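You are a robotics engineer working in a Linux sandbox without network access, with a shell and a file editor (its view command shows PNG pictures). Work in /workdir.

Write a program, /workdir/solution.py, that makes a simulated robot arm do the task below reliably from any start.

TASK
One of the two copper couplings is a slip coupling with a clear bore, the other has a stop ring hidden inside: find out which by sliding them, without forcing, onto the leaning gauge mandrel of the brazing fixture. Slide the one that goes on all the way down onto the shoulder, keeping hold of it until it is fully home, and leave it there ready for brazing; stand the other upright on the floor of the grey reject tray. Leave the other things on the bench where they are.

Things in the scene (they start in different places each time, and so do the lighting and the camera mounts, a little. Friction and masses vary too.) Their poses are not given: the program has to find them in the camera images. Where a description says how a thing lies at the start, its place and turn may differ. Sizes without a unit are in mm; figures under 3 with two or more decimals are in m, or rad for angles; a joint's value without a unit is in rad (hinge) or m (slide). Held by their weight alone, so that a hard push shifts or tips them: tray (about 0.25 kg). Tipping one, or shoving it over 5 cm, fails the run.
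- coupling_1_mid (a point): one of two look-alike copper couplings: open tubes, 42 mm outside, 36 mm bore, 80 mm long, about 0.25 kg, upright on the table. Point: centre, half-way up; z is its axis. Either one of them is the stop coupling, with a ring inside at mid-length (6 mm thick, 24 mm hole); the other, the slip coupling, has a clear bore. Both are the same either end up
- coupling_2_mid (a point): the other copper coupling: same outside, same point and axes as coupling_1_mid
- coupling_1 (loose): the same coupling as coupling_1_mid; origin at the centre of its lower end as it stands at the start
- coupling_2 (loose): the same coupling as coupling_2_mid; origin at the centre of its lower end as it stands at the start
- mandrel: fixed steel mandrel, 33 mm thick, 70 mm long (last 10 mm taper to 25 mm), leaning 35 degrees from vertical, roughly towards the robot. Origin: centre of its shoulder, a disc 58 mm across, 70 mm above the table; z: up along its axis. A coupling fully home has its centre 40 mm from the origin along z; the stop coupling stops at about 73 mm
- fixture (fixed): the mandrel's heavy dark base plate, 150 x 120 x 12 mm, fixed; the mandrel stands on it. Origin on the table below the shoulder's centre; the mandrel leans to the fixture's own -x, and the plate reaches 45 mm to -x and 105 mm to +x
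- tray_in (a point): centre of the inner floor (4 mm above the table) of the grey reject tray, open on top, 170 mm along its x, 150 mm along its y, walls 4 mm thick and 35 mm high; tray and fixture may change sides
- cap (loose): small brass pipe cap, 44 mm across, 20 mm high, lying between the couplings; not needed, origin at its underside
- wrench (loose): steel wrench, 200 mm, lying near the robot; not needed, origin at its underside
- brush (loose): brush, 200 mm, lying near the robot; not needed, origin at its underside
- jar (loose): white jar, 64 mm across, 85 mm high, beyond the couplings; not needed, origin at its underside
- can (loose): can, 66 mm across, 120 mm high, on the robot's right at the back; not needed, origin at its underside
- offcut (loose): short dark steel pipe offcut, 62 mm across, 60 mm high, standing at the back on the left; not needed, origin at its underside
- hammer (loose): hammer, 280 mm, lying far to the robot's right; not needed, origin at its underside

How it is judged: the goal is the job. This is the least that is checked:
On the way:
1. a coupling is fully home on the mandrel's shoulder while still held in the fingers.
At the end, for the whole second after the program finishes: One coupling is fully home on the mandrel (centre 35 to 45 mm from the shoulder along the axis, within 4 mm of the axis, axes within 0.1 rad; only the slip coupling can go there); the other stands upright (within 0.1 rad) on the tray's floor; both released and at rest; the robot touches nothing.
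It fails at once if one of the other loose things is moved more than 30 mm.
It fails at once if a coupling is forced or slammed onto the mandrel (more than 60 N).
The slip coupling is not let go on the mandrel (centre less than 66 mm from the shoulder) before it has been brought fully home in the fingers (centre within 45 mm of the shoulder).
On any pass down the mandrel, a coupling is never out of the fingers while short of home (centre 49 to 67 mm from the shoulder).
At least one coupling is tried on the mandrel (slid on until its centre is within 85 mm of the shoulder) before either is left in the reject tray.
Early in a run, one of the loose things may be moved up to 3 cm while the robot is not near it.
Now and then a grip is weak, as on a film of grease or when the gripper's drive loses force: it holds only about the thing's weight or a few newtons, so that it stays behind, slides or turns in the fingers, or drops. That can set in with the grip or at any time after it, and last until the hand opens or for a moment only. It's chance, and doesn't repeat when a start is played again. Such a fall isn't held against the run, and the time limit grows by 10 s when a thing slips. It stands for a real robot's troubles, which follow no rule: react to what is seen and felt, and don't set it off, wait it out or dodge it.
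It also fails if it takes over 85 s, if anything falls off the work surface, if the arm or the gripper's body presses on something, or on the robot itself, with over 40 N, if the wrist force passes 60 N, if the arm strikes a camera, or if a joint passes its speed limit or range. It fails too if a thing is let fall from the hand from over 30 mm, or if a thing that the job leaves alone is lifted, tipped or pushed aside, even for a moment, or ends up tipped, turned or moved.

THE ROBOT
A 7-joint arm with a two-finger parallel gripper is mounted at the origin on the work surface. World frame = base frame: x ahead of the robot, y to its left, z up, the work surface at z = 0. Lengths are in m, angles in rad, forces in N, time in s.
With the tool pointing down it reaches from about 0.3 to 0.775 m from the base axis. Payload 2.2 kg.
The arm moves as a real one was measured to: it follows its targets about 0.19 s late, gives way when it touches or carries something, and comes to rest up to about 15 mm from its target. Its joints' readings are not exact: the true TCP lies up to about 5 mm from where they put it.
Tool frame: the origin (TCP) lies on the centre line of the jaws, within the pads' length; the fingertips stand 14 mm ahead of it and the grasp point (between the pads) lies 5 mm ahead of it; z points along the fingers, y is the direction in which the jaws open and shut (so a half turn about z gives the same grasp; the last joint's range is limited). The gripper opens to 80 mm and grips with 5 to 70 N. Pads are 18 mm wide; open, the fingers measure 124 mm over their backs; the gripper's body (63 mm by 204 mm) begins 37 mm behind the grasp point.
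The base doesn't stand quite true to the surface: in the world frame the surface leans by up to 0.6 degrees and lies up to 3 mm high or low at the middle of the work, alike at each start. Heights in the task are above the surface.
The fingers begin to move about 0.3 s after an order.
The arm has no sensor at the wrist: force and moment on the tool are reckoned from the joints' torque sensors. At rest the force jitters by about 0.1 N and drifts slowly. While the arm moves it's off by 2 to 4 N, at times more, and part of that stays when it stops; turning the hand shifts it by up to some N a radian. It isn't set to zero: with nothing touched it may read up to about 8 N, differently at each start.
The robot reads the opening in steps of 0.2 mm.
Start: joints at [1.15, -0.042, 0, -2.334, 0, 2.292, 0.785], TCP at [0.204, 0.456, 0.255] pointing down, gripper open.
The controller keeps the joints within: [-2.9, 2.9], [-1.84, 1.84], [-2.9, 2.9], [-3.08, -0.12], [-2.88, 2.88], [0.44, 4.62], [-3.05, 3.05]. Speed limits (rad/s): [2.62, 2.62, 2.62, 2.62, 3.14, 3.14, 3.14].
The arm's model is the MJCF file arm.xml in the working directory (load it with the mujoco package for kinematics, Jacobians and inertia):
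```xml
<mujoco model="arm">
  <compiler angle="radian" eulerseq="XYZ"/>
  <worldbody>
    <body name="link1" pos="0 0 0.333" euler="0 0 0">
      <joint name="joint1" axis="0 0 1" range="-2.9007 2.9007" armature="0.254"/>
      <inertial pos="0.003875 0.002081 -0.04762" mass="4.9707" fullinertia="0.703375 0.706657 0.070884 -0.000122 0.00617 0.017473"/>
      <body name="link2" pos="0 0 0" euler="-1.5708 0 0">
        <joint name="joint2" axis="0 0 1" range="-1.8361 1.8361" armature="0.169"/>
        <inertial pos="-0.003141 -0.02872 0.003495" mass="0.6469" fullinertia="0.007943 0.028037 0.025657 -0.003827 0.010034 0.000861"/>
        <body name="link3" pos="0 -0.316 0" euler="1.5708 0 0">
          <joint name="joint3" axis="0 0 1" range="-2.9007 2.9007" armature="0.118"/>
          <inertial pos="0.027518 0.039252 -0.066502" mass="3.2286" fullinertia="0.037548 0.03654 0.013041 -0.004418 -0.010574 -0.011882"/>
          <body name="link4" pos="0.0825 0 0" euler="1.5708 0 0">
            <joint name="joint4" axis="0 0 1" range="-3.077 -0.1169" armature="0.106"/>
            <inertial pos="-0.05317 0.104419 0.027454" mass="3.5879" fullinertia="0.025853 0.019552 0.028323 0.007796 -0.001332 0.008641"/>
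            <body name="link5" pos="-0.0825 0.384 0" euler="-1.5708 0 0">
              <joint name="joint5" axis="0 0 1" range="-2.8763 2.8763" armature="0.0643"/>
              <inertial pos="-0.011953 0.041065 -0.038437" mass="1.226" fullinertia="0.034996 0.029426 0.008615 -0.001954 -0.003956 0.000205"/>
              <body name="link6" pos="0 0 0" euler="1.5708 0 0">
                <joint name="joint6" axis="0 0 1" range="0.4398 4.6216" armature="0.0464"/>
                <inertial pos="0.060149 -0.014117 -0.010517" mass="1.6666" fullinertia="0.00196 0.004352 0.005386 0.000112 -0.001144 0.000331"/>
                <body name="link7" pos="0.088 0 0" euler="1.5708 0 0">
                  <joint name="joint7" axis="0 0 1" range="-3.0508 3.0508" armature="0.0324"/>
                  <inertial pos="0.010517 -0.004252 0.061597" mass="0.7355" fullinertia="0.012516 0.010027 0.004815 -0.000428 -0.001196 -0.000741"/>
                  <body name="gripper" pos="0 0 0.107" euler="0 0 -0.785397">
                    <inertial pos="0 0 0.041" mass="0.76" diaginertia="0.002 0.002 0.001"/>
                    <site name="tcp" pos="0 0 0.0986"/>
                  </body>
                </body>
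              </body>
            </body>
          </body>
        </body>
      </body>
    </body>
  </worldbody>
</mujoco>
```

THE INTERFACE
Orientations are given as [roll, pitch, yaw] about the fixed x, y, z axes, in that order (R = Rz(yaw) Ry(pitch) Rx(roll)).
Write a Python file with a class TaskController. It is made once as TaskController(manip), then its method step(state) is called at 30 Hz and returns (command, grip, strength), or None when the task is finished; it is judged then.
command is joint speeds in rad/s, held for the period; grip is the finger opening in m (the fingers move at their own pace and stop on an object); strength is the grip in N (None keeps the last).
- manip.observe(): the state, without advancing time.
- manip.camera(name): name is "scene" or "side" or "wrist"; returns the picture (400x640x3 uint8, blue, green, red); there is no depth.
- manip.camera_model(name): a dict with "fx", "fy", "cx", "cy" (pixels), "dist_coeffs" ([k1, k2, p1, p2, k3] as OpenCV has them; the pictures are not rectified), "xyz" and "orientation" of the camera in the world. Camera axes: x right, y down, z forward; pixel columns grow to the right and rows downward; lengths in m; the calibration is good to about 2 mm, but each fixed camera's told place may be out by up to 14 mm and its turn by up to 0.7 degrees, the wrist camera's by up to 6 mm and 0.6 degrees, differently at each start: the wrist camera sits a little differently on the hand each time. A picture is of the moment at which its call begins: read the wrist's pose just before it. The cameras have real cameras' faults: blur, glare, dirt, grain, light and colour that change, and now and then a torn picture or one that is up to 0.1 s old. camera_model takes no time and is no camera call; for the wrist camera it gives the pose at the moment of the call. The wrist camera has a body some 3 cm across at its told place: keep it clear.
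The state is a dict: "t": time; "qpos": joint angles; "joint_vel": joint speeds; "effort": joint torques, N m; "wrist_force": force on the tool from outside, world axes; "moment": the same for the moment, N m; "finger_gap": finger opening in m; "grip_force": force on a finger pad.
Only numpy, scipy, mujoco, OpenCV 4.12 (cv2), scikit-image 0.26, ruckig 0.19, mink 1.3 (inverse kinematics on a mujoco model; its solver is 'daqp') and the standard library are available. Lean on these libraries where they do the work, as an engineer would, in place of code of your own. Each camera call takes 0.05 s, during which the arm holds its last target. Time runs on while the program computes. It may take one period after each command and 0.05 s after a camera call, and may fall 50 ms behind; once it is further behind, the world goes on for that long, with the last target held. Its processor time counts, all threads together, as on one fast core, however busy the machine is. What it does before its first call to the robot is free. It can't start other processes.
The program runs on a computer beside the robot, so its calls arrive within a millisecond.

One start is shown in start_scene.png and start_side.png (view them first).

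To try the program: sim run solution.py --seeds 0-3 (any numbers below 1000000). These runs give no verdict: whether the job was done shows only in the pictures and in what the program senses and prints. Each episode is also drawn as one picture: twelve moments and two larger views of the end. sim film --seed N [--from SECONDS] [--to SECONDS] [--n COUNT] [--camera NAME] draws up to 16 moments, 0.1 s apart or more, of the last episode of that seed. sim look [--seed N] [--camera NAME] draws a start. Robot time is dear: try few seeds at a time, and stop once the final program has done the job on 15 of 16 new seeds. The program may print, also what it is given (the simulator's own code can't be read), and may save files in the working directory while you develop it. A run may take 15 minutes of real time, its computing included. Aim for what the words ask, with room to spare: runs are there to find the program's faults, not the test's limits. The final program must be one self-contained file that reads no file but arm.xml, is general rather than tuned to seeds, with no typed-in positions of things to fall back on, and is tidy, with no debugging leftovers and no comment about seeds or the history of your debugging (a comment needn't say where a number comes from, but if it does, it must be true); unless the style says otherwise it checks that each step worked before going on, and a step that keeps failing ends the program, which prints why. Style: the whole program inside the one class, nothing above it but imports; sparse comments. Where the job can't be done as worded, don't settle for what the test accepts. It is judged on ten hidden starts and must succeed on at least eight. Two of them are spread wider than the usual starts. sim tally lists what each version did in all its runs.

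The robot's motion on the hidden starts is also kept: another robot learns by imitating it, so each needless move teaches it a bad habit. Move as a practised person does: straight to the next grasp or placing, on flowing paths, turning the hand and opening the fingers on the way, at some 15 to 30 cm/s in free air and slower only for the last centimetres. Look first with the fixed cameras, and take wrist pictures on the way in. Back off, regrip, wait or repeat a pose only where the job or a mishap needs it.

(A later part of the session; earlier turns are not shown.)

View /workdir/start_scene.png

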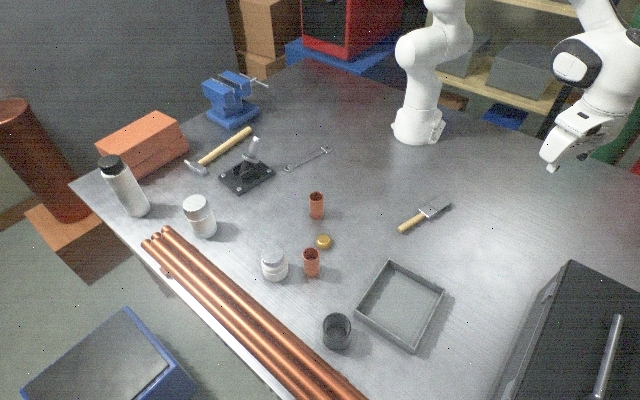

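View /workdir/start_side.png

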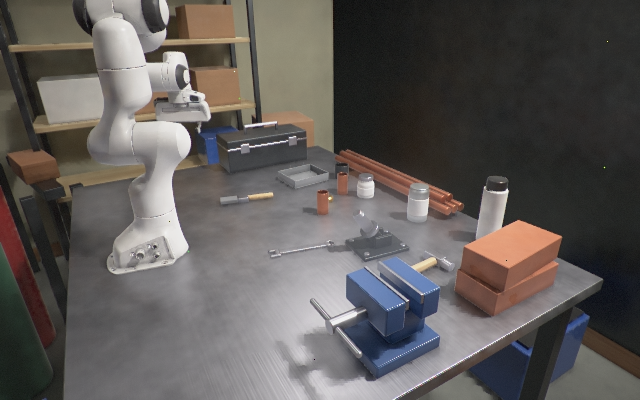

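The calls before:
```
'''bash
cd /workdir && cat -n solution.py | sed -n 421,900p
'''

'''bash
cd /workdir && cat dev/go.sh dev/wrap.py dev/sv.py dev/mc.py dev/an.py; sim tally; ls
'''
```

```text
   421	
   422	    def ease_off(self, pose):
   423	        """Drop the rest of a push and come back to the given pose."""
   424	        for _ in range(3):
   425	            self.aim_at(pose)
   426	        self.aims.extend([self.q_ref] * len(self.aims))
   427	
   428	    # ---- planning ----
   429	
   430	    def solve(self, goal, guess):
   431	        """A posture for the goal, free to turn about the tool's axis, near the present one and clear of the limits."""
   432	        low, high = self.model.jnt_range.T
   433	
   434	        def cost(q):
   435	            crowded = np.maximum(q - high + 0.2, 0) + np.maximum(low + 0.2 - q, 0)
   436	            return np.r_[self.twist(goal, self.kinematics(q)[0]) * [100, 100, 100, 40, 40, 2],
   437	                         0.3 * (q - self.q_aim), q * [0, 0, 1.2, 0, 0.1, 0, 0], 5 * crowded[:6], max(q[5] - 3, 0)]
   438	
   439	        return least_squares(cost, guess, method="lm", xtol=3e-3, ftol=3e-3)
   440	
   441	    def route(self, hand, back):
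   442	        """Postures at the standoff and at the goal with a quiet way between them; None if out of reach."""
   443	        routes = []
   444	        for bend in (0, -1.6, 1.6) if hand[2, 2] > -0.99 else (0,):
   445	            guess = [np.arctan2(hand[1, 3], hand[0, 3]), 0.2, 0, -2.3, bend, 2.6, 0.8 - bend]
   446	            first = self.solve(self.pose(back) @ hand, guess)
   447	            way = [first.x]
   448	            goal = hand @ self.pose(rpy=(0, 0, self.twist(hand, self.kinematics(first.x)[0])[5]))
   449	            for share in (0.8, 0.6, 0.4, 0.2, 0, 0):
   450	                way.append(self.reach(self.pose(share * np.array(back)) @ goal, way[-1], 1e-4))
   451	            if np.linalg.norm(np.r_[first.fun[:3], 100 * self.twist(goal, self.kinematics(way[-1])[0])[:3]]) < 0.6:
   452	                swing = np.abs(np.diff(way, axis=0)).sum(0) @ [2, 0, 2, 0, 1, 1, 0]
   453	                routes.append((first.cost + swing, np.array([way[0], way[-1]])))
   454	        return min(routes, key=lambda route: route[0])[1] if routes else None
   455	
   456	    def plan(self, frame, options, back):
   457	        """Of the priced hand poses in the frame, the cheapest that is clear and in reach, and its standoff posture."""
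   458	        balls, routes, clear = self.obstacles(), {}, []
   459	        for price, grip in options:
   460	            gap = min(self.clearance(self.pose(np.multiply(back, k)) @ frame @ grip, balls) for k in (0, 0.4))
   461	            if gap > -0.003:
   462	                clear.append((price + 100 * max(0.019 - gap, 0), grip))
   463	        for _, grip in sorted(clear, key=lambda option: option[0]):
   464	            hand = frame @ grip
   465	            line = tuple(hand[:3, 2:].round(3).ravel())
   466	            if line not in routes:
   467	                routes[line] = self.route(hand, back)
   468	            if routes[line] is not None:
   469	                postures = routes[line].copy()
   470	                postures[:, 6] -= [self.twist(hand, self.kinematics(q)[0])[5] for q in postures]
   471	                postures[:, 6] = (postures[:, 6] + np.pi) % (2 * np.pi) - np.pi
   472	                if np.abs(postures[:, 6]).max() < 2.65 and abs(postures[0, 6] - postures[1, 6]) < 1.5:
   473	                    return grip, postures[0]
   474	        raise RuntimeError("the hand can't get there without hitting something or running out of reach")
   475	
   476	    def obstacles(self):
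   477	        """The mandrel, the other coupling, the tray's walls and the can, as balls: centre and radius."""
   478	        mandrel = self.fixture.pose @ self.MANDREL
   479	        balls = [[*self.apply(mandrel, np.array([0, 0, z])), r] for z, r in ((-0.04, 0.035), (0, 0.029), (0.056, 0.018))]
   480	        balls += [[*self.apply(self.other.pose, np.array([0, 0, z])), 0.024] for z in (-0.015, 0.014)]
   481	        for a, b in itertools.product(np.linspace(-1, 1, 7), (-1, 1)):
   482	            walls = np.array([[0.087 * a, 0.077 * b, -0.02], [0.087 * b, 0.077 * a, -0.02]])
   483	            balls += [[*point, 0.012] for point in self.apply(self.tray_floor(), walls)]
   484	        return np.array(balls + self.can)
   485	
   486	    def clearance(self, hand, balls, load=None):
   487	        """The least gap from the hand's body, fingers, camera, wrist and load to the balls."""
   488	        boxes = [(hand, (0, 0, -0.072), (0.032, 0.102, 0.04)), (hand, (0, 0, -0.01), (0.011, 0.055, 0.024)),
   489	                 (hand, (0.07, 0, -0.08), (0.034, 0.02, 0.02)), (hand, (0, 0, -0.18), (0.05, 0.05, 0.07))]
   490	        if load is not None:
   491	            boxes.append((hand @ load, (0, 0, 0), (0.018, 0.018, 0.04)))
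   492	        gaps = [np.linalg.norm((np.abs(self.apply(np.linalg.inv(frame), balls[:, :3]) - centre) - half).clip(0), axis=1)
   493	                for frame, centre, half in boxes]
   494	        return (np.array(gaps) - balls[:, 3]).min()
   495	
   496	    # ---- wrist camera ----
   497	
   498	    def picture(self, name):
   499	        self.sense(self.manip.observe())
   500	        lens = self.manip.camera_model(name)
   501	        where = self.hand @ self.eye if name == "wrist" else self.pose(lens["xyz"], lens["orientation"])
   502	        view = self.develop(self.manip.camera(name), lens, where)
   503	        view.hand = self.hand
   504	        self.sense(self.manip.observe())
   505	        return view
   506	
   507	    def calibrate_wrist(self):
   508	        """Correct the wrist camera's place on the hand from where it sees the open fingertips."""
   509	        lens = self.manip.camera_model("wrist")
   510	        self.eye = np.linalg.inv(self.hand) @ self.pose(lens["xyz"], lens["orientation"])
   511	        starts = np.outer(np.linspace(-0.006, 0.006, 5), np.r_[self.eye[:3, 2], 0, 0, 0])
   512	        for _ in range(4):
   513	            view = self.picture("wrist")
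   514	            hand, seen = self.fit(view, "grey", self.finger_outline, view.hand, [0.004] * 6, 36, starts)
   515	            if seen > 0.6 and np.linalg.norm(self.twist(view.hand, hand)[:3]) < 0.012:
   516	                self.eye = np.linalg.inv(hand) @ view.pose
   517	                return
   518	        print("The fingertips can't be made out; going by the wrist camera's told place.")
   519	
   520	    def update(self, thing, pose, tolerance):
   521	        """Take a new fix; once two agree, a fix that agrees with no recent one is not followed."""
   522	        agrees = any(np.linalg.norm(self.twist(fix, pose)[:3]) < tolerance for fix in thing.fixes[-2:])
   523	        if agrees or not thing.sure:
   524	            thing.pose, thing.sure = pose, agrees
   525	        thing.fixes.append(pose)
   526	
   527	    def in_view(self, pose, reach):
   528	        x, y, z = self.apply(np.linalg.inv(self.hand @ self.eye), pose[:3, 3])
   529	        return abs(x) < 0.65 * z and abs(y) < 0.42 * z and z < reach
   530	
   531	    def level(self, pose):
   532	        """A resting coupling's frame: z up if it stands, x up if it lies."""
   533	        if pose[2, 2] > 0.5:
   534	            return self.pose(pose[:3, 3])
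   535	        return self.pose(pose[:3, 3], (0, -np.pi / 2, np.arctan2(-pose[1, 2], -pose[0, 2])))
   536	
   537	    def fit_resting(self, view, guess, reach):
   538	        guess, stands = self.level(guess), guess[2, 2] > 0.5
   539	        guess[2, 3] = self.LENGTH / 2 if stands else self.RADIUS + 0.001
   540	        sigma = [0.03, 0.03, 0.005, 0.004, 0.004, 1e-4] if stands else [0.0012, 0.03, 0.03, 0.3, 0.02, 1e-4]
   541	        return self.fit(view, "copper", self.coupling_outline, guess, sigma, reach)
   542	
   543	    def look_at_coupling(self):
   544	        coupling = self.coupling
   545	        if self.in_view(coupling.pose, 0.34):
   546	            view, self.next_look = self.picture("wrist"), self.now + 0.25
   547	            pose, seen = self.fit_resting(view, coupling.pose, 30 if coupling.sure else 84)
   548	            if seen > 0.55 and not self.is_other(view, pose):
   549	                self.update(coupling, pose, 0.01)
   550	
   551	    def fit_held(self, view, sigma, reach, starts=((0,) * 6,)):
   552	        """The held coupling in the hand's frame, as it slides and turns about the pads, and the share seen."""
   553	        z = self.apply(np.linalg.inv(self.held), np.array([0, 0, 0.005]))[2]
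   554	
   555	        def outline(eye):
   556	            facing = np.arctan2(eye[1], eye[0])
   557	            return np.vstack([self.cylinder(eye, 0.0209, -0.04 - z, 0.04 - z, 1, 14, 20)[:48],
   558	                              self.arc([0, 0, 0.04 - z], 0.0178, facing - 0.7, facing + 0.7, 1, 14)])
   559	
   560	        def behind_fingers(points):
   561	            x, y, ahead = self.apply(np.linalg.inv(view.hand), points).T
   562	            return (np.abs(y) > 0.016) & (ahead < 0.016 + 1.1 * np.maximum(0.006 - x, 0))
   563	
   564	        pose, seen = self.fit(view, "copper", outline, view.hand @ self.held @ self.pose((0, 0, z)), sigma, reach,
   565	                              starts, behind_fingers)
   566	        return np.linalg.inv(view.hand) @ pose @ self.pose((0, 0, -z)), seen
   567	
   568	    def measure_held(self, view):
   569	        """Follow the coupling if it has slid or turned between the pads; false if it isn't seen."""
   570	        held, seen = self.fit_held(view, [0.0005, 0.001, 0.008, 0.03, 0.1, 1e-4], 9)
   571	        if seen < 0.7:
   572	            starts = [(0, 0, slide, 0, pitch, 0) for slide in (-0.02, -0.01, 0, 0.01)
   573	                      for pitch in np.arange(-0.6, 0.7, 0.15)]
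   574	            held, seen = max((held, seen), self.fit_held(view, [0.002, 0.001, 0.02, 0.03, 0.5, 1e-4], 6, starts),
   575	                             key=lambda f: f[1])
   576	        if seen < 0.6:
   577	            return False
   578	        moved = self.twist(self.held, held)
   579	        end = [self.project(view, np.array([self.RADIUS, 0, -0.04]), view.hand @ h) for h in (self.held, held)]
   580	        if np.linalg.norm(end[1] - end[0]) > 5 or abs(moved[2]) > 0.007 or abs(moved[4]) > 0.09:
   581	            self.held, self.slipped = held, True
   582	            print(f"{self.now:.1f} s: the coupling has slid {-moved[2] * 1000:.0f} mm "
   583	                  f"and turned {np.linalg.norm(moved[3:]):.2f} rad in the fingers.")
   584	        return True
   585	
   586	    def look_at_held(self):
   587	        self.next_look = self.now + 0.7
   588	        self.measure_held(self.picture("wrist"))
   589	
   590	    def look_at_fixture(self):
   591	        near = np.hypot(*self.offset()[:2]) < 0.06
   592	        view, self.next_look = self.picture("wrist"), self.now + (0.2 if near else 0.5)
   593	        self.measure_held(view)
   594	        if self.held[2, 2] > -0.96 or self.held[2, 3] > 0.038:
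   595	            raise self.Mishap("the coupling sits too badly in the fingers to be gauged")
   596	        if not self.in_view(self.fixture.pose @ self.pose((0.03, 0, 0.02)), 0.45):
   597	            return
   598	        guess = self.pose(self.fixture.pose[:3, 3] * [1, 1, 0], (0, 0, self.twist(np.eye(4), self.fixture.pose)[5]))
   599	        starts = np.outer([0] if self.fixture.fixes else [-0.08, 0, 0.08], [0, 0, 0, 0, 0, 1])
   600	        pose, seen = self.fit(view, "grey", self.fixture_outline, guess, [0.02, 0.02, 0.005, 0.007, 0.007, 0.06],
   601	                              24 if self.fixture.sure else 45, starts,
   602	                              lambda p: self.hidden(p, view.pose[:3, 3], view.hand @ self.held, 0.023, -0.042, 0.04))
   603	        if seen > 0.5:
   604	            self.update(self.fixture, pose, 0.005)
   605	
   606	    # ---- fixed cameras ----
   607	
   608	    def survey(self):
   609	        self.calibrate_wrist()
   610	        for _ in range(3):
   611	            scene, side = self.picture("scene"), self.picture("side")
   612	            couplings = self.find_couplings([scene, side])
   613	            fixture = self.find_fixture(scene)
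   614	            if len(couplings) < 2 or fixture is None:
   615	                continue
   616	            self.tray = self.find_tray(scene, fixture)
   617	            if self.tray is not None:
   618	                break
   619	        else:
   620	            raise RuntimeError("the couplings, the fixture and the tray can't all be found")
   621	        couplings.sort(key=lambda c: np.linalg.norm(c[:2, 3] - self.hand[:2, 3]))
   622	        self.fixture, *self.couplings = (SimpleNamespace(pose=pose, origin=pose, fixes=[], sure=False, stops=False,
   623	                                                         seated=False) for pose in (fixture, *couplings))
   624	        self.can = self.find_can(scene)
   625	        self.sense(self.manip.observe())
   626	
   627	    def overhead(self, view, image, offset):
   628	        """The picture laid out on the grid over the bench, raised and shifted by the offset."""
   629	        return self.sample(image, self.project(view, self.grid + offset))
   630	
   631	    def find_couplings(self, views):
   632	        scores = []
   633	        for view in views:
   634	            copper = cv2.GaussianBlur(view.copper, (0, 0), 1)
   635	            inside = np.array([self.overhead(view, copper, [0, 0, z]) for z in (0.008, 0.03, 0.05, 0.072)])
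   636	            beside = [self.overhead(view, copper, side * view.pose[:3, 0] + [0, 0, 0.04]) for side in (-0.034, 0.034)]
   637	            scores.append(((inside.min(0) + inside.mean(0)) / 2 - np.min(beside, 0)).clip(0))
   638	        score = np.sqrt(scores[0] * (scores[1] + 0.04))
   639	        score[np.linalg.norm(self.grid, axis=2) > 0.8] = 0
   640	        found = []
   641	        while len(found) < 2 and score.max() > 0.08:
   642	            place = self.grid.reshape(-1, 3)[score.argmax()]
   643	            found.append(self.pose(place + [0, 0, self.LENGTH / 2]))
   644	            score[np.linalg.norm(self.grid - place, axis=2) < 0.065] = 0
   645	        return found
   646	
   647	    def find_rectangles(self, view, half_x, half_y, heights, dark):
   648	        """The best-fitting rectangles on the bench, as score and pose, each some way from the last."""
   649	        slopes = []
   650	        for z in heights:
   651	            flat = np.log(self.overhead(view, view.grey, [0, 0, z]) + 0.3)
   652	            gx, gy = cv2.Sobel(flat, -1, 0, 1, scale=0.125), cv2.Sobel(flat, -1, 1, 0, scale=0.125)
   653	            norm = np.hypot(gx, gy) + 0.005
   654	            slopes.append((gx / norm, gy / norm))
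   655	        (rows, cols), a, b = flat.shape, round(half_x / self.CELL), round(half_y / self.CELL)
   656	        yaws, scores = np.radians(np.arange(-45, 46, 5)), []
   657	        for yaw in yaws:
   658	            c, s = float(np.cos(yaw)), float(np.sin(yaw))
   659	            size = int(cols * c + rows * abs(s)), int(rows * c + cols * abs(s))
   660	            turn = np.array([[c, s], [-s, c]])
   661	            warp = np.c_[turn, ([cols, rows] - turn @ size) / 2]
   662	            sides = 0
   663	            for gx, gy in slopes:
   664	                ex, ey = (cv2.warpAffine(e, warp, size, flags=cv2.WARP_INVERSE_MAP | cv2.INTER_LINEAR)
   665	                          for e in (gx * c + gy * s, gy * c - gx * s))
   666	                ex, ey = (ex * abs(ex), ey * abs(ey)) if dark else (ex * ex - ey * ey, ey * ey - ex * ex)
   667	                ex, ey = cv2.blur(ex, (int(1.8 * b) | 1, 3)), cv2.blur(ey, (3, int(1.8 * a) | 1))
   668	                sign = -1 if dark else 1
   669	                sides = sides + np.array([np.roll(ex, -a, 0), sign * np.roll(ex, a, 0),
   670	                                          np.roll(ey, -b, 1), sign * np.roll(ey, b, 1)])
   671	            scores.append(cv2.warpAffine((sides.mean(0) + 0.5 * sides.min(0)) / len(slopes), warp, (cols, rows)))
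   672	        score, yaw = np.max(scores, 0), yaws[np.argmax(scores, 0)]
   673	        while score.max() > 0.2:
   674	            best = np.unravel_index(score.argmax(), score.shape)
   675	            yield score[best], self.pose(self.grid[best], (0, 0, yaw[best]))
   676	            score[np.linalg.norm(self.grid - self.grid[best], axis=2) < 0.05] = 0
   677	
   678	    def find_fixture(self, view):
   679	        starts, fits = np.outer([-0.15, 0, 0.15], [0, 0, 0, 0, 0, 1]), [(0.7, None)]
   680	        for score, plate in itertools.islice(self.find_rectangles(view, 0.075, 0.06, [0.006], True), 3):
   681	            pose, seen = self.fit(view, "grey", self.fixture_outline, plate @ self.pose((-0.03, 0, 0)),
   682	                                  [0.02, 0.02, 0.001, 0.002, 0.002, 0.2], 6, starts)
   683	            fits.append((score + seen, pose))
   684	        return max(fits, key=lambda f: f[0])[1]
   685	
   686	    def find_tray(self, view, fixture):
   687	        plate = self.apply(fixture, np.array([0.03, 0, 0]))
   688	        for score, tray in self.find_rectangles(view, 0.087, 0.077, [0.035, 0.002], False):
   689	            if np.linalg.norm(tray[:3, 3] - plate) > 0.18:
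   690	                return tray
   691	        return None
   692	
   693	    def find_can(self, view):
   694	        """The can, the one loose thing tall enough to meet the hand's body, as obstacle balls."""
   695	        fits = [self.fit(view, "grey", lambda eye: self.cylinder(eye, 0.033, 0, 0.12, 0, 12, 10),
   696	                         self.pose((x, y, 0)), [0.05, 0.05] + [1e-4] * 4, 12)
   697	                for x, y in itertools.product((0.69, 0.77), np.arange(-0.41, -0.15, 0.06))]
   698	        pose, seen = max(fits, key=lambda f: f[1] * (f[0][0, 3] < 0.82))
   699	        return [[*pose[:2, 3], z, 0.04] for z in (0.06, 0.095)] if seen > 0.5 else []
   700	
   701	    # ---- arm ----
   702	
   703	    def kinematics(self, q):
   704	        self.data.qpos[:] = q
   705	        mujoco.mj_kinematics(self.model, self.data)
   706	        mujoco.mj_comPos(self.model, self.data)
   707	        T, J = np.eye(4), np.zeros((6, 7))
   708	        T[:3, :3], T[:3, 3] = self.data.site_xmat[0].reshape(3, 3), self.data.site_xpos[0]
   709	        mujoco.mj_jacSite(self.model, self.data, J[:3], J[3:], 0)
   710	        return T, J
   711	
   712	    def sense(self, state):
   713	        self.state, self.now = state, state["t"]
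   714	        self.hand, jacobian = self.kinematics(state["qpos"])
   715	        self.velocity = jacobian @ state["joint_vel"]
   716	
   717	    def start_servo(self):
   718	        self.clock, self.aim = self.now, self.hand
   719	        self.q_aim = self.q_ref = self.q_sent = self.state["qpos"].copy()
   720	        self.trim, self.pace = np.zeros(7), 1.0
   721	        self.aims = deque([self.q_aim] * len(self.smoothing), len(self.smoothing))
   722	        self.history = deque([(self.clock, self.q_ref)], 15)
   723	
   724	    def reach(self, pose, q, damping):
   725	        """One damped step of inverse kinematics from q."""
   726	        self.configuration.update(np.clip(q, *(self.model.jnt_range + [0.07, -0.07]).T))
   727	        self.tool_task.set_target(mink.SE3.from_matrix(pose))
   728	        rate = mink.solve_ik(self.configuration, [self.tool_task], 1.0, "daqp", damping, limits=self.limits)
   729	        return self.configuration.q + rate
   730	
   731	    def aim_at(self, pose):
   732	        """Aim at a pose, and slacken the pace where the joints must hurry to follow."""
   733	        q = self.reach(pose, self.q_aim, 4e-4)
   734	        hurry = np.abs((q - self.q_aim) / self.DT / [0.7, 0.9, 0.7, 1.2, 1.2, 1.2, 1.5]).max()
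   735	        self.pace = np.clip(self.pace * (0.85 if hurry > 1 else 1.1), 0.25, 1)
   736	        self.aim, self.q_aim = pose, q
   737	
   738	    def advance(self):
   739	        """One period of the reference: the joint angles aimed at, smoothed over half a second."""
   740	        self.clock = max(self.clock, self.now - 0.1) + self.DT
   741	        self.aims.append(self.q_aim)
   742	        self.q_ref = self.q_ref + np.clip(self.smoothing @ self.aims - self.q_ref, -1.7 * self.DT, 1.7 * self.DT)
   743	        self.history.append((self.clock, self.q_ref))
   744	
   745	    def servo(self):
   746	        """Joint speeds that follow the reference; when not firm, the arm is left to give way."""
   747	        times, angles = map(np.array, zip(*self.history))
   748	        after, at, before, due = (np.array([np.interp(t, times, a) for a in angles.T]) for t in
   749	                                  self.now + np.array([-1, -3, -5, -self.LAG / self.DT]) * self.DT)
   750	        rate, spurt = (after - before) / (4 * self.DT), (after - 2 * at + before) / (2 * self.DT) ** 2
   751	        J, inertia = self.kinematics(at)[1], np.zeros(7)
   752	        mujoco.mj_forward(self.model, self.data)
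   753	        mujoco.mj_mulM(self.model, self.data, inertia, spurt)
   754	        torque = (inertia + self.JOINT_DAMPING * rate + J.T @ (self.TOOL_DAMPING * (J @ rate))
   755	                  + self.FRICTION * np.tanh(rate / 0.02))
   756	        boost = np.linalg.solve(np.diag(self.JOINT_STIFFNESS) + J.T * self.TOOL_STIFFNESS @ J, torque)
   757	        if self.firm:
   758	            error = due - self.state["qpos"]
   759	            gain = 2.6 / (1 + (np.linalg.norm(J[:3] @ rate) / 0.12) ** 2)
   760	            self.trim = np.clip(self.trim + gain * self.DT * error, -0.06, 0.06)
   761	            boost += 0.35 * error
   762	        command = np.clip(rate + 0.4 * (at + self.trim + boost - self.q_sent - rate * self.DT) / self.DT, -2.1, 2.1)
   763	        self.q_sent = self.q_sent + command * self.DT
   764	        return command
   765	
   766	    # ---- geometry ----
   767	
   768	    @staticmethod
   769	    def pose(xyz=(0, 0, 0), rpy=(0, 0, 0)):
   770	        T = np.eye(4)
   771	        T[:3, :3], T[:3, 3] = Rotation.from_euler("xyz", rpy).as_matrix(), xyz
   772	        return T
   773	
   774	    @staticmethod
   775	    def nudge(T, twist):
   776	        D = np.eye(4)
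   777	        D[:3, :3], D[:3, 3] = Rotation.from_rotvec(twist[3:]).as_matrix(), twist[:3]
   778	        return T @ D
   779	
   780	    @staticmethod
   781	    def twist(A, B):
   782	        """B as seen from A: offset and rotation vector."""
   783	        D = np.linalg.inv(A) @ B
   784	        return np.r_[D[:3, 3], Rotation.from_matrix(D[:3, :3]).as_rotvec()]
   785	
   786	    @staticmethod
   787	    def apply(T, points):
   788	        return points @ T[:3, :3].T + T[:3, 3]
   789	
   790	    # ---- outlines: rows of point, tangent, outward direction and polarity ----
   791	
   792	    @staticmethod
   793	    def line(a, b, outward, polarity, n):
   794	        a, b = np.array(a, float), np.array(b, float)
   795	        points = a + np.outer((np.arange(n) + 0.5) / n, b - a)
   796	        return np.c_[points, np.tile(np.r_[(b - a) / np.linalg.norm(b - a), outward, polarity], (n, 1))]
   797	
   798	    @staticmethod
   799	    def arc(centre, radius, start, end, polarity, n):
   800	        angle = start + (end - start) * (np.arange(n) + 0.5) / n
   801	        c, s, zero = np.cos(angle), np.sin(angle), np.zeros(n)
   802	        return np.c_[centre + radius * np.c_[c, s, zero], -s, c, zero, c, s, zero, zero + polarity]
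   803	
   804	    def cylinder(self, eye, radius, low, high, polarity, n_side, n_end):
   805	        facing = np.arctan2(eye[1], eye[0])
   806	        half = np.arccos(min(radius / np.hypot(eye[0], eye[1]), 0.99))
   807	        rows = []
   808	        for angle in (facing - half, facing + half):
   809	            out = np.array([np.cos(angle), np.sin(angle), 0])
   810	            rows.append(self.line(radius * out + [0, 0, low], radius * out + [0, 0, high], out, polarity, n_side))
   811	        for z, sign in ((low, -1), (high, 1)):
   812	            span = (half, 2 * np.pi - half) if sign * (eye[2] - z) > 0 else (-half, half)
   813	            end = self.arc([0, 0, z], radius, facing + span[0], facing + span[1], polarity, n_end)
   814	            end[:, 8] = sign
   815	            rows.append(end)
   816	        return np.vstack(rows)
   817	
   818	    def hidden(self, points, eye, frame, radius, low, high):
   819	        """Which points a cylinder along the frame's z hides from the eye."""
   820	        inverse = np.linalg.inv(frame)
   821	        p, e = self.apply(inverse, points), self.apply(inverse, eye)
   822	        d = p - e
   823	        ends = np.sort((np.array([[low], [high]]) - e[2]) / (d[:, 2] + 1e-9), axis=0).clip(0, 1)
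   824	        t = np.clip(-d[:, :2] @ e[:2] / (d[:, :2] ** 2).sum(1), *ends)
   825	        return (ends[1] > ends[0]) & (np.linalg.norm(e[:2] + t[:, None] * d[:, :2], axis=1) < radius)
   826	
   827	    def coupling_outline(self, eye):
   828	        return self.cylinder(eye, self.RADIUS, -self.LENGTH / 2, self.LENGTH / 2, 1, 18, 22)
   829	
   830	    def finger_outline(self, eye):
   831	        rows = []
   832	        for side in (1, -1):
   833	            for a, b, polarity, n in self.FINGER_EDGES:
   834	                a, b = (np.array(p) * [1e-3, 1e-3 * side, 1e-3] for p in (a, b))
   835	                rows.append(self.line(a, b, [0, -side, 0.3], polarity, n))
   836	        return np.vstack(rows)
   837	
   838	    def fixture_outline(self, eye):
   839	        rows = []
   840	        corners = np.array([[0.105, 0.06], [-0.045, 0.06], [-0.045, -0.06], [0.105, -0.06]])
   841	        for a, b in zip(corners, np.roll(corners, -1, 0)):
   842	            out = np.sign([b[1] - a[1], a[0] - b[0], 0])
   843	            z = 0 if out[:2] @ (eye[:2] - a) > 0 else 0.012
   844	            rows.append(self.line([*a, z], [*b, z], out, -1, 16))
   845	            bolt = np.r_[a - 0.015 * np.sign(a), 0.017]
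   846	            rows.append(self.arc(bolt, 0.008, 0, 2 * np.pi, 1, 12))
   847	        plate = np.vstack(rows)
   848	        plate = plate[~self.hidden(plate[:, :3], eye, self.MANDREL, 0.031, -0.03, 0)]
   849	        local = self.apply(np.linalg.inv(self.MANDREL), eye)
   850	        shoulder = self.cylinder(local, 0.029, -0.01, 0, 1, 1, 19)
   851	        shaft = self.cylinder(local, 0.0165, 0.005, 0.06, 0, 12, 1)[:24]
   852	        upper = np.vstack([shoulder, shaft])
   853	        upper[:, :9] = (upper[:, :9].reshape(-1, 3) @ self.MANDREL[:3, :3].T).reshape(-1, 9)
   854	        upper[:, :3] += self.MANDREL[:3, 3]
   855	        rows = np.vstack([plate, upper[:40]])
   856	        return np.vstack([rows[~self.hidden(rows[:, :3], eye, self.MANDREL, 0.018, 0.002, 0.07)], upper[40:]])
   857	
   858	    # ---- pictures ----
   859	
   860	    @staticmethod
   861	    def develop(image, lens, where):
   862	        b, g, r = cv2.split(cv2.GaussianBlur(cv2.medianBlur(image, 3).astype(np.float32), (0, 0), 0.8))
   863	        grey = (b + g + r) / 3
   864	        sample = np.s_[::8, ::8]
   865	        r, b = (c * np.median((g[sample] + 5) / (c[sample] + 5)) for c in (r, b))
   866	        red = (r - g) - 0.7 * np.maximum((g - b) - 0.6 * (r - g), 0)
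   867	        return SimpleNamespace(lens=lens, pose=where, grey=np.sqrt(grey) / 6, copper=red / (r + 25))
   868	
   869	    def project(self, view, points, frame=np.eye(4)):
   870	        lens = view.lens
   871	        c = self.apply(np.linalg.inv(view.pose) @ frame, points)
   872	        depth = np.maximum(c[..., 2], 0.01)
   873	        x, y = c[..., 0] / depth, c[..., 1] / depth
   874	        k1, k2, _, _, k3 = lens["dist_coeffs"]
   875	        r2 = np.minimum(x * x + y * y, 1.3)
   876	        scale = 1 + r2 * (k1 + r2 * (k2 + r2 * k3))
   877	        return np.stack([lens["fx"] * x * scale + lens["cx"], lens["fy"] * y * scale + lens["cy"]], -1)
   878	
   879	    @staticmethod
   880	    def sample(image, uv):
   881	        return cv2.remap(image, uv.astype(np.float32), None, cv2.INTER_LINEAR, borderMode=cv2.BORDER_REPLICATE)
   882	
   883	    def trace(self, view, outline, frame, blocked=None):
   884	        """The outline's visible points, with their pixels, outward image normals and polarities."""
   885	        rows = outline(self.apply(np.linalg.inv(frame), view.pose[:3, 3]))
   886	        points = rows[:, :3]
   887	        uv, along, out = self.project(view, points + 1e-4 * np.stack([0 * points, rows[:, 3:6], rows[:, 6:9]]), frame)
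   888	        normal = (along - uv)[:, ::-1] * [1, -1]
   889	        normal *= (np.sign((normal * (out - uv)).sum(1)) / (np.linalg.norm(normal, axis=1) + 1e-12))[:, None]
   890	        keep = ((uv > 3) & (uv < [636, 396])).all(1)
   891	        if blocked:
   892	            keep &= ~blocked(self.apply(frame, points))
   893	        return points[keep], uv[keep], normal[keep], rows[keep, 9]
   894	
   895	    def edge_strength(self, image, uv, normal, polarity, span):
   896	        step = span * normal[:, None]
   897	        drop = self.sample(image, uv - step) - self.sample(image, uv + step)
   898	        return np.where(polarity[:, None] == 0, np.abs(drop), polarity[:, None] * drop)
   899	
   900	    def slide(self, view, image, outline, frame, reach, blocked):
```

```text
cd /workdir; sim run ${2:-dev/wrap.py} --seeds $1 > dev/out.txt; grep -v '^ *ID\|printed:' dev/out.txt | sed 's/(forces smoothed.*limit)//'; python - <<'P'
import re,os
t=open('/workdir/dev/out.txt').read()
for s,i in re.findall(r'seed (\d+):(?:(?!\nseed ).)*?ID (\d+)',t,re.S):
    if os.path.exists(f'/workdir/data/tmp_{i}.pkl'): os.rename(f'/workdir/data/tmp_{i}.pkl',f'/workdir/data/run_{s}.pkl')
P
import sys,pickle,numpy as np,cv2,traceback,time
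sys.path.insert(0,'/workdir')
import importlib.util
sp=importlib.util.spec_from_file_location('sol','/workdir/solution.py');S=importlib.util.module_from_spec(sp);sp.loader.exec_module(S)
class Spy:
    def __init__(s,m): s.m=m;s.last=None
    def __getattr__(s,k): return getattr(s.m,k)
    def camera(s,n): s.last=s.m.camera(n);return s.last
class TaskController(S.TaskController):
    def __init__(s,m):
        super().__init__(Spy(m));s.log=[];s.pics=[];s.fits=[];s.id=None
    def picture(s,n):
        v=super().picture(n);v.k=len(s.pics);s.pics.append((s.now-.05,n,s.manip.last,v.lens,v.pose,v.hand));return v
    def fit(s,view,ch,ol,fr,*a,**k):
        r=super().fit(view,ch,ol,fr,*a,**k);s.fits.append((view.k,ol.__name__,sys._getframe(1).f_code.co_name,fr,r[0],r[1]));return r
    def stack(s):
        g=s.job;o=[]
        while g is not None and hasattr(g,'gi_code'): o.append(g.gi_code.co_name);g=g.gi_yieldfrom
        return '/'.join(x for x in o[1:] if x not in('period','handle'))
    def step(s,st):
        if s.id is None: s.id='%06d'%(int(abs(s.manip.camera_model('scene')['xyz'][1])*1e8)%1000000);print('ID',s.id)
        try: r=super().step(st)
        except Exception: print(traceback.format_exc());r=None
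        if r is not None:
            r=s.tamper(r)
            s.log.append(dict(st,q_ref=s.q_ref,cmd=r[0],open=r[1],held=s.held,firm=s.firm,ph=s.stack(),fix=s.fixture.pose,now=s.now))
        if r is None or st['t']>84: pickle.dump(dict(log=s.log,pics=s.pics,fits=s.fits),open('/workdir/data/tmp_%s.pkl'%s.id,'wb'))
        return r
    def tamper(s,r): return r
import sys,os,time,io,contextlib;sys.path.insert(0,'/workdir');os.chdir('/workdir')
from u import *
src=open('solution.py').read()
src=src.replace("        return found\n\n    def find_rect","        print('c',score.max().round(2))\n        return found\n\n    def find_rect").replace("            found.append(","            print('c',score.max().round(2));found.append(").replace("            fits.append((score + seen, pose))","            fits.append((score + seen, pose));print('f',round(score+seen,2))").replace("                return tray","                print('t',round(score,2));return tray").replace("            if seen > 0.6 and np.linalg.norm(self.twist(view.hand","            print('w',round(seen,2))\n            if seen > 0.6 and np.linalg.norm(self.twist(view.hand")
exec(src);TC=TaskController
from vis import draw
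class M:
    def __init__(s,d): s.d=d
    def observe(s): return s.d['st']
    def camera_model(s,n): return s.d[n+'_m']
    def camera(s,n): return s.d[n][0]
o=[]
for s in range(int(sys.argv[1]),int(sys.argv[2])):
    d=L(s);c=TC(M(d));c.sense(d['st']);t=time.process_time();b=io.StringIO()
    with contextlib.redirect_stdout(b): c.survey();c.coupling,c.other=c.couplings
    print(s,round(time.process_time()-t,2),c.twist(np.eye(4),c.fixture.pose)[[0,1,5]].round(2),c.tray[:2,3].round(2),*[k.pose[:2,3].round(2) for k in c.couplings],' '.join(w[:4] for w in b.getvalue().split()))
    vw=c.picture('scene');im=cv2.resize(d['scene'][0],None,fx=1.5,fy=1.5)
    draw(c,vw,im,c.fixture_outline,c.fixture.pose,k=1.5)
    for k in c.couplings: draw(c,vw,im,c.coupling_outline,k.pose,k=1.5,col=(255,255,0))
    P=c.apply(c.tray,np.array([[.087,.077,.035],[.087,-.077,.035],[-.087,-.077,.035],[-.087,.077,.035]]));cv2.polylines(im,[(c.project(vw,P)*1.5).astype('i4')],True,(0,255,0))
    for b in c.can[1:]: draw(c,vw,im,lambda e:c.cylinder(e,.033,0,0.12,0,10,10),c.pose((b[0],b[1],0)),k=1.5,col=(0,0,255) if b[2]>.07 else (255,0,0))
    o.append(im[170:560,220:760])
cv2.imwrite('dev/a.png',grid(o,5))
from an import *
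import time
class K(TC):
    def run(s):
        s.start_servo();r=s.r;side=r.choice([-1,1])
        while True:
            x,y=r.uniform(.41,.7),side*r.uniform(.11,.38)
            if np.hypot(x,y)>.475: break
        yaw=r.uniform(-.42,.42);s.fx=np.array([x,y,yaw]);p=s.pose((x,y,0),(0,0,yaw));s.fixture=N(pose=p,origin=p);s.tray=s.pose((r.uniform(.46,.68),-side*r.uniform(.2,.38),0));s.can=[];s.other=N(pose=s.pose((.7,.1,.04)))
        op=[(0.3*abs(t),s.pose(rpy=(0,0,t))@s.GRIP) for t in s.TURNS];s.tag=0
        C=s.pose((r.uniform(.4,.7),-side*r.uniform(-.05,.13),.04));g,po=s.plan(C,op,[0,0,.11]);up=lambda T,d:(lambda:T@s.pose((0,0,d))@g)
        yield from s.cross(up(C,.11),po)
        M=p@s.MANDREL;t=time.process_time();g,po=s.plan(M@s.pose((0,0,.04)),op,M[:3,2]*.11);s.tp=time.process_time()-t
        M=s.nudge(p,r.normal(size=6)*[.008,.008,.002,.005,.005,.015])@s.MANDREL
        s.tag=1;yield from s.cross(up(M,.15),po);yield from s.wait(.2);s.tag=2;yield from s.travel(up(M,.04),.04);s.qe=s.q_aim;s.tag=3;yield from s.travel(up(M,.15),.1);yield from s.wait(.5)
out=[];np.set_printoptions(precision=2)
for i in range(150):
    k=K(None);k.r=np.random.default_rng(i);k.sense(dict(t=0,qpos=np.array([1.15,-.042,0,-2.334,0,2.292,.785]),joint_vel=np.zeros(7),wrist_force=np.zeros(3)));Q=[];G=[];E=[]
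    try:
        for _ in k.job: k.advance();Q.append(k.q_ref);G.append(k.tag);E.append(np.linalg.norm(k.twist(k.aim,k.kinematics(k.q_aim)[0])*[1,1,1,.1,.1,.1]))
    except RuntimeError as e: print(i,k.fx,e);continue
    V=abs(np.diff(Q,axis=0))*30;G=np.array(G)[1:];out.append((V[G==2][:,[0,2]].sum(0).max()/30,V[G==2][:,4].sum()/30,V[G>=1].max(),np.array(E[1:])[G==2][10:].max()*1e3,(G==1).sum()/30,k.tp,k.fx,k.qe))
for key in(0,1,3):
    for o in sorted(out,key=lambda o:-o[key])[:6]: print(np.array(o[:6]),*o[6:])
    print()
print(np.percentile([o[:6] for o in out],[50,90,100],axis=0))
import sys,os;sys.path[:0]=['/workdir','/workdir/dev'];os.chdir('/workdir')
from u import *
from solution import TaskController as TC
from types import SimpleNamespace as N
np.set_printoptions(suppress=True,precision=1,linewidth=170)
c=TC(None)
def R(s): return pickle.load(open(f'data/run_{s}.pkl','rb'))
def fits(D,a=0,b=99):
    for k,ol,who,f0,f1,q in D['fits']:
        t,n,im,lens,pose,hand=D['pics'][k]
        if n!='wrist' or not a<t<b: continue
        if who=='fit_held': x=c.twist(f0,f1)
        elif 'calib' in who: x=c.twist(hand,f1)
        elif 'fixture' in ol: x=np.r_[(f1@c.MANDREL@c.pose((0,0,.07)))[:3,3],c.twist(np.eye(4),f1)[3:]]
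        else: x=c.twist(np.eye(4),f1)
        print(k,'%.2f'%t,who[-8:],x*1e3,'%.2f'%q)
def phases(D):
    o=[];p=None
    for l in D['log']:
        if l['ph']!=p: p=l['ph'];o.append('%.1f %s'%(l['t'],p))
    print(' | '.join(o))
def plots(D,a=0,b=99):
    lg=[l for l in D['log'] if a<l['t']<b];g=lambda k:np.array([l[k] for l in lg]);t=g('t');qr=g('q_ref');tn=g('now')
    H=[c.kinematics(q)[0] for q in g('qpos')];qd=np.array([np.interp(t-.19-1/30,tn,qr[:,j]) for j in range(7)]).T
    e=np.array([c.twist(c.kinematics(q)[0],h) for q,h in zip(qd,H)])*1e3
    rel=np.array([c.twist(l['fix']@c.MANDREL,h@l['held']@c.pose((0,0,-.04)))[:3]*1e3 if l['held'] is not None else [0]*3 for l,h in zip(lg,H)]);rel[np.linalg.norm(rel,axis=1)>130]=0;rel[:,2]/=10
    v=np.array([np.linalg.norm(fk(q)[2][:3]@w) for q,w in zip(g('qpos'),g('joint_vel'))])
    plot(t,[('speed,z',np.c_[v,[h[2,3] for h in H]]),('err tool mm',e[:,:3].clip(-15,15)),('err mrad',e[:,3:]),('end rel mandrel x,y mm, z cm',rel.clip(-8,13)),('F',g('wrist_force')),('gap,gf',np.c_[g('finger_gap')*1e3,g('grip_force'),g('open')*1e3]),('cmd',g('cmd'))],'dev/a.png',H=200)
def shots(D,ks,n=4,fn='dev/b.png'):
    o=[]
    for k in ks:
        t,nm,im,lens,pose,hand=D['pics'][k];im=im.copy();v=N(lens=lens,pose=pose)
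        for kk,ol,who,f0,f1,q in D['fits']:
            if kk==k and hasattr(c,ol):
                for u in c.trace(v,getattr(c,ol),f1)[1]: cv2.circle(im,tuple((u*4).astype(int)),4,(0,255,0) if q>.55 else (0,0,255),-1,cv2.LINE_AA,2)
        cv2.putText(im,'%d %.2f'%(k,t),(5,20),0,.7,(0,255,255),2);o.append(im)
    cv2.imwrite(fn,grid(o,n))
if __name__=='__main__':
    D=R(sys.argv[1]);ab=list(map(float,sys.argv[2:4]));phases(D);fits(D,*ab);plots(D,*ab)
    ks=[k for k,p in enumerate(D['pics']) if not ab or ab[0]<p[0]<ab[1]];shots(D,ks[::max(1,-(-len(ks)//16))])
version 1, dev/grab.py: 2 runs, on seeds 0-1; peak wrist force 0 N, highest fall 0 mm, largest shift of a thing to be left alone 0 mm
version 2, dev/grab.py: 64 runs, on seeds 0-63; peak wrist force 0 N, highest fall 0 mm, largest shift of a thing to be left alone 0 mm
version 3, dev/fly.py: 2 runs, on seeds 0-1; peak wrist force 1 N, highest fall 0 mm, largest shift of a thing to be left alone 0 mm
version 4, dev/wrap.py: 12 runs, on seeds 0-1,5,7-8,12,16,18-21; peak wrist force 40 N, highest fall 0 mm, largest shift of a thing to be left alone 0 mm
version 5, dev/drop.py: 8 runs, on seeds 0-5,9,12; peak wrist force 42 N, highest fall 104 mm, largest shift of a thing to be left alone 114 mm
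The program as it stands hasn't run.
arm.xml
data
dev
pics
solution.py
start_scene.png
start_side.png
```

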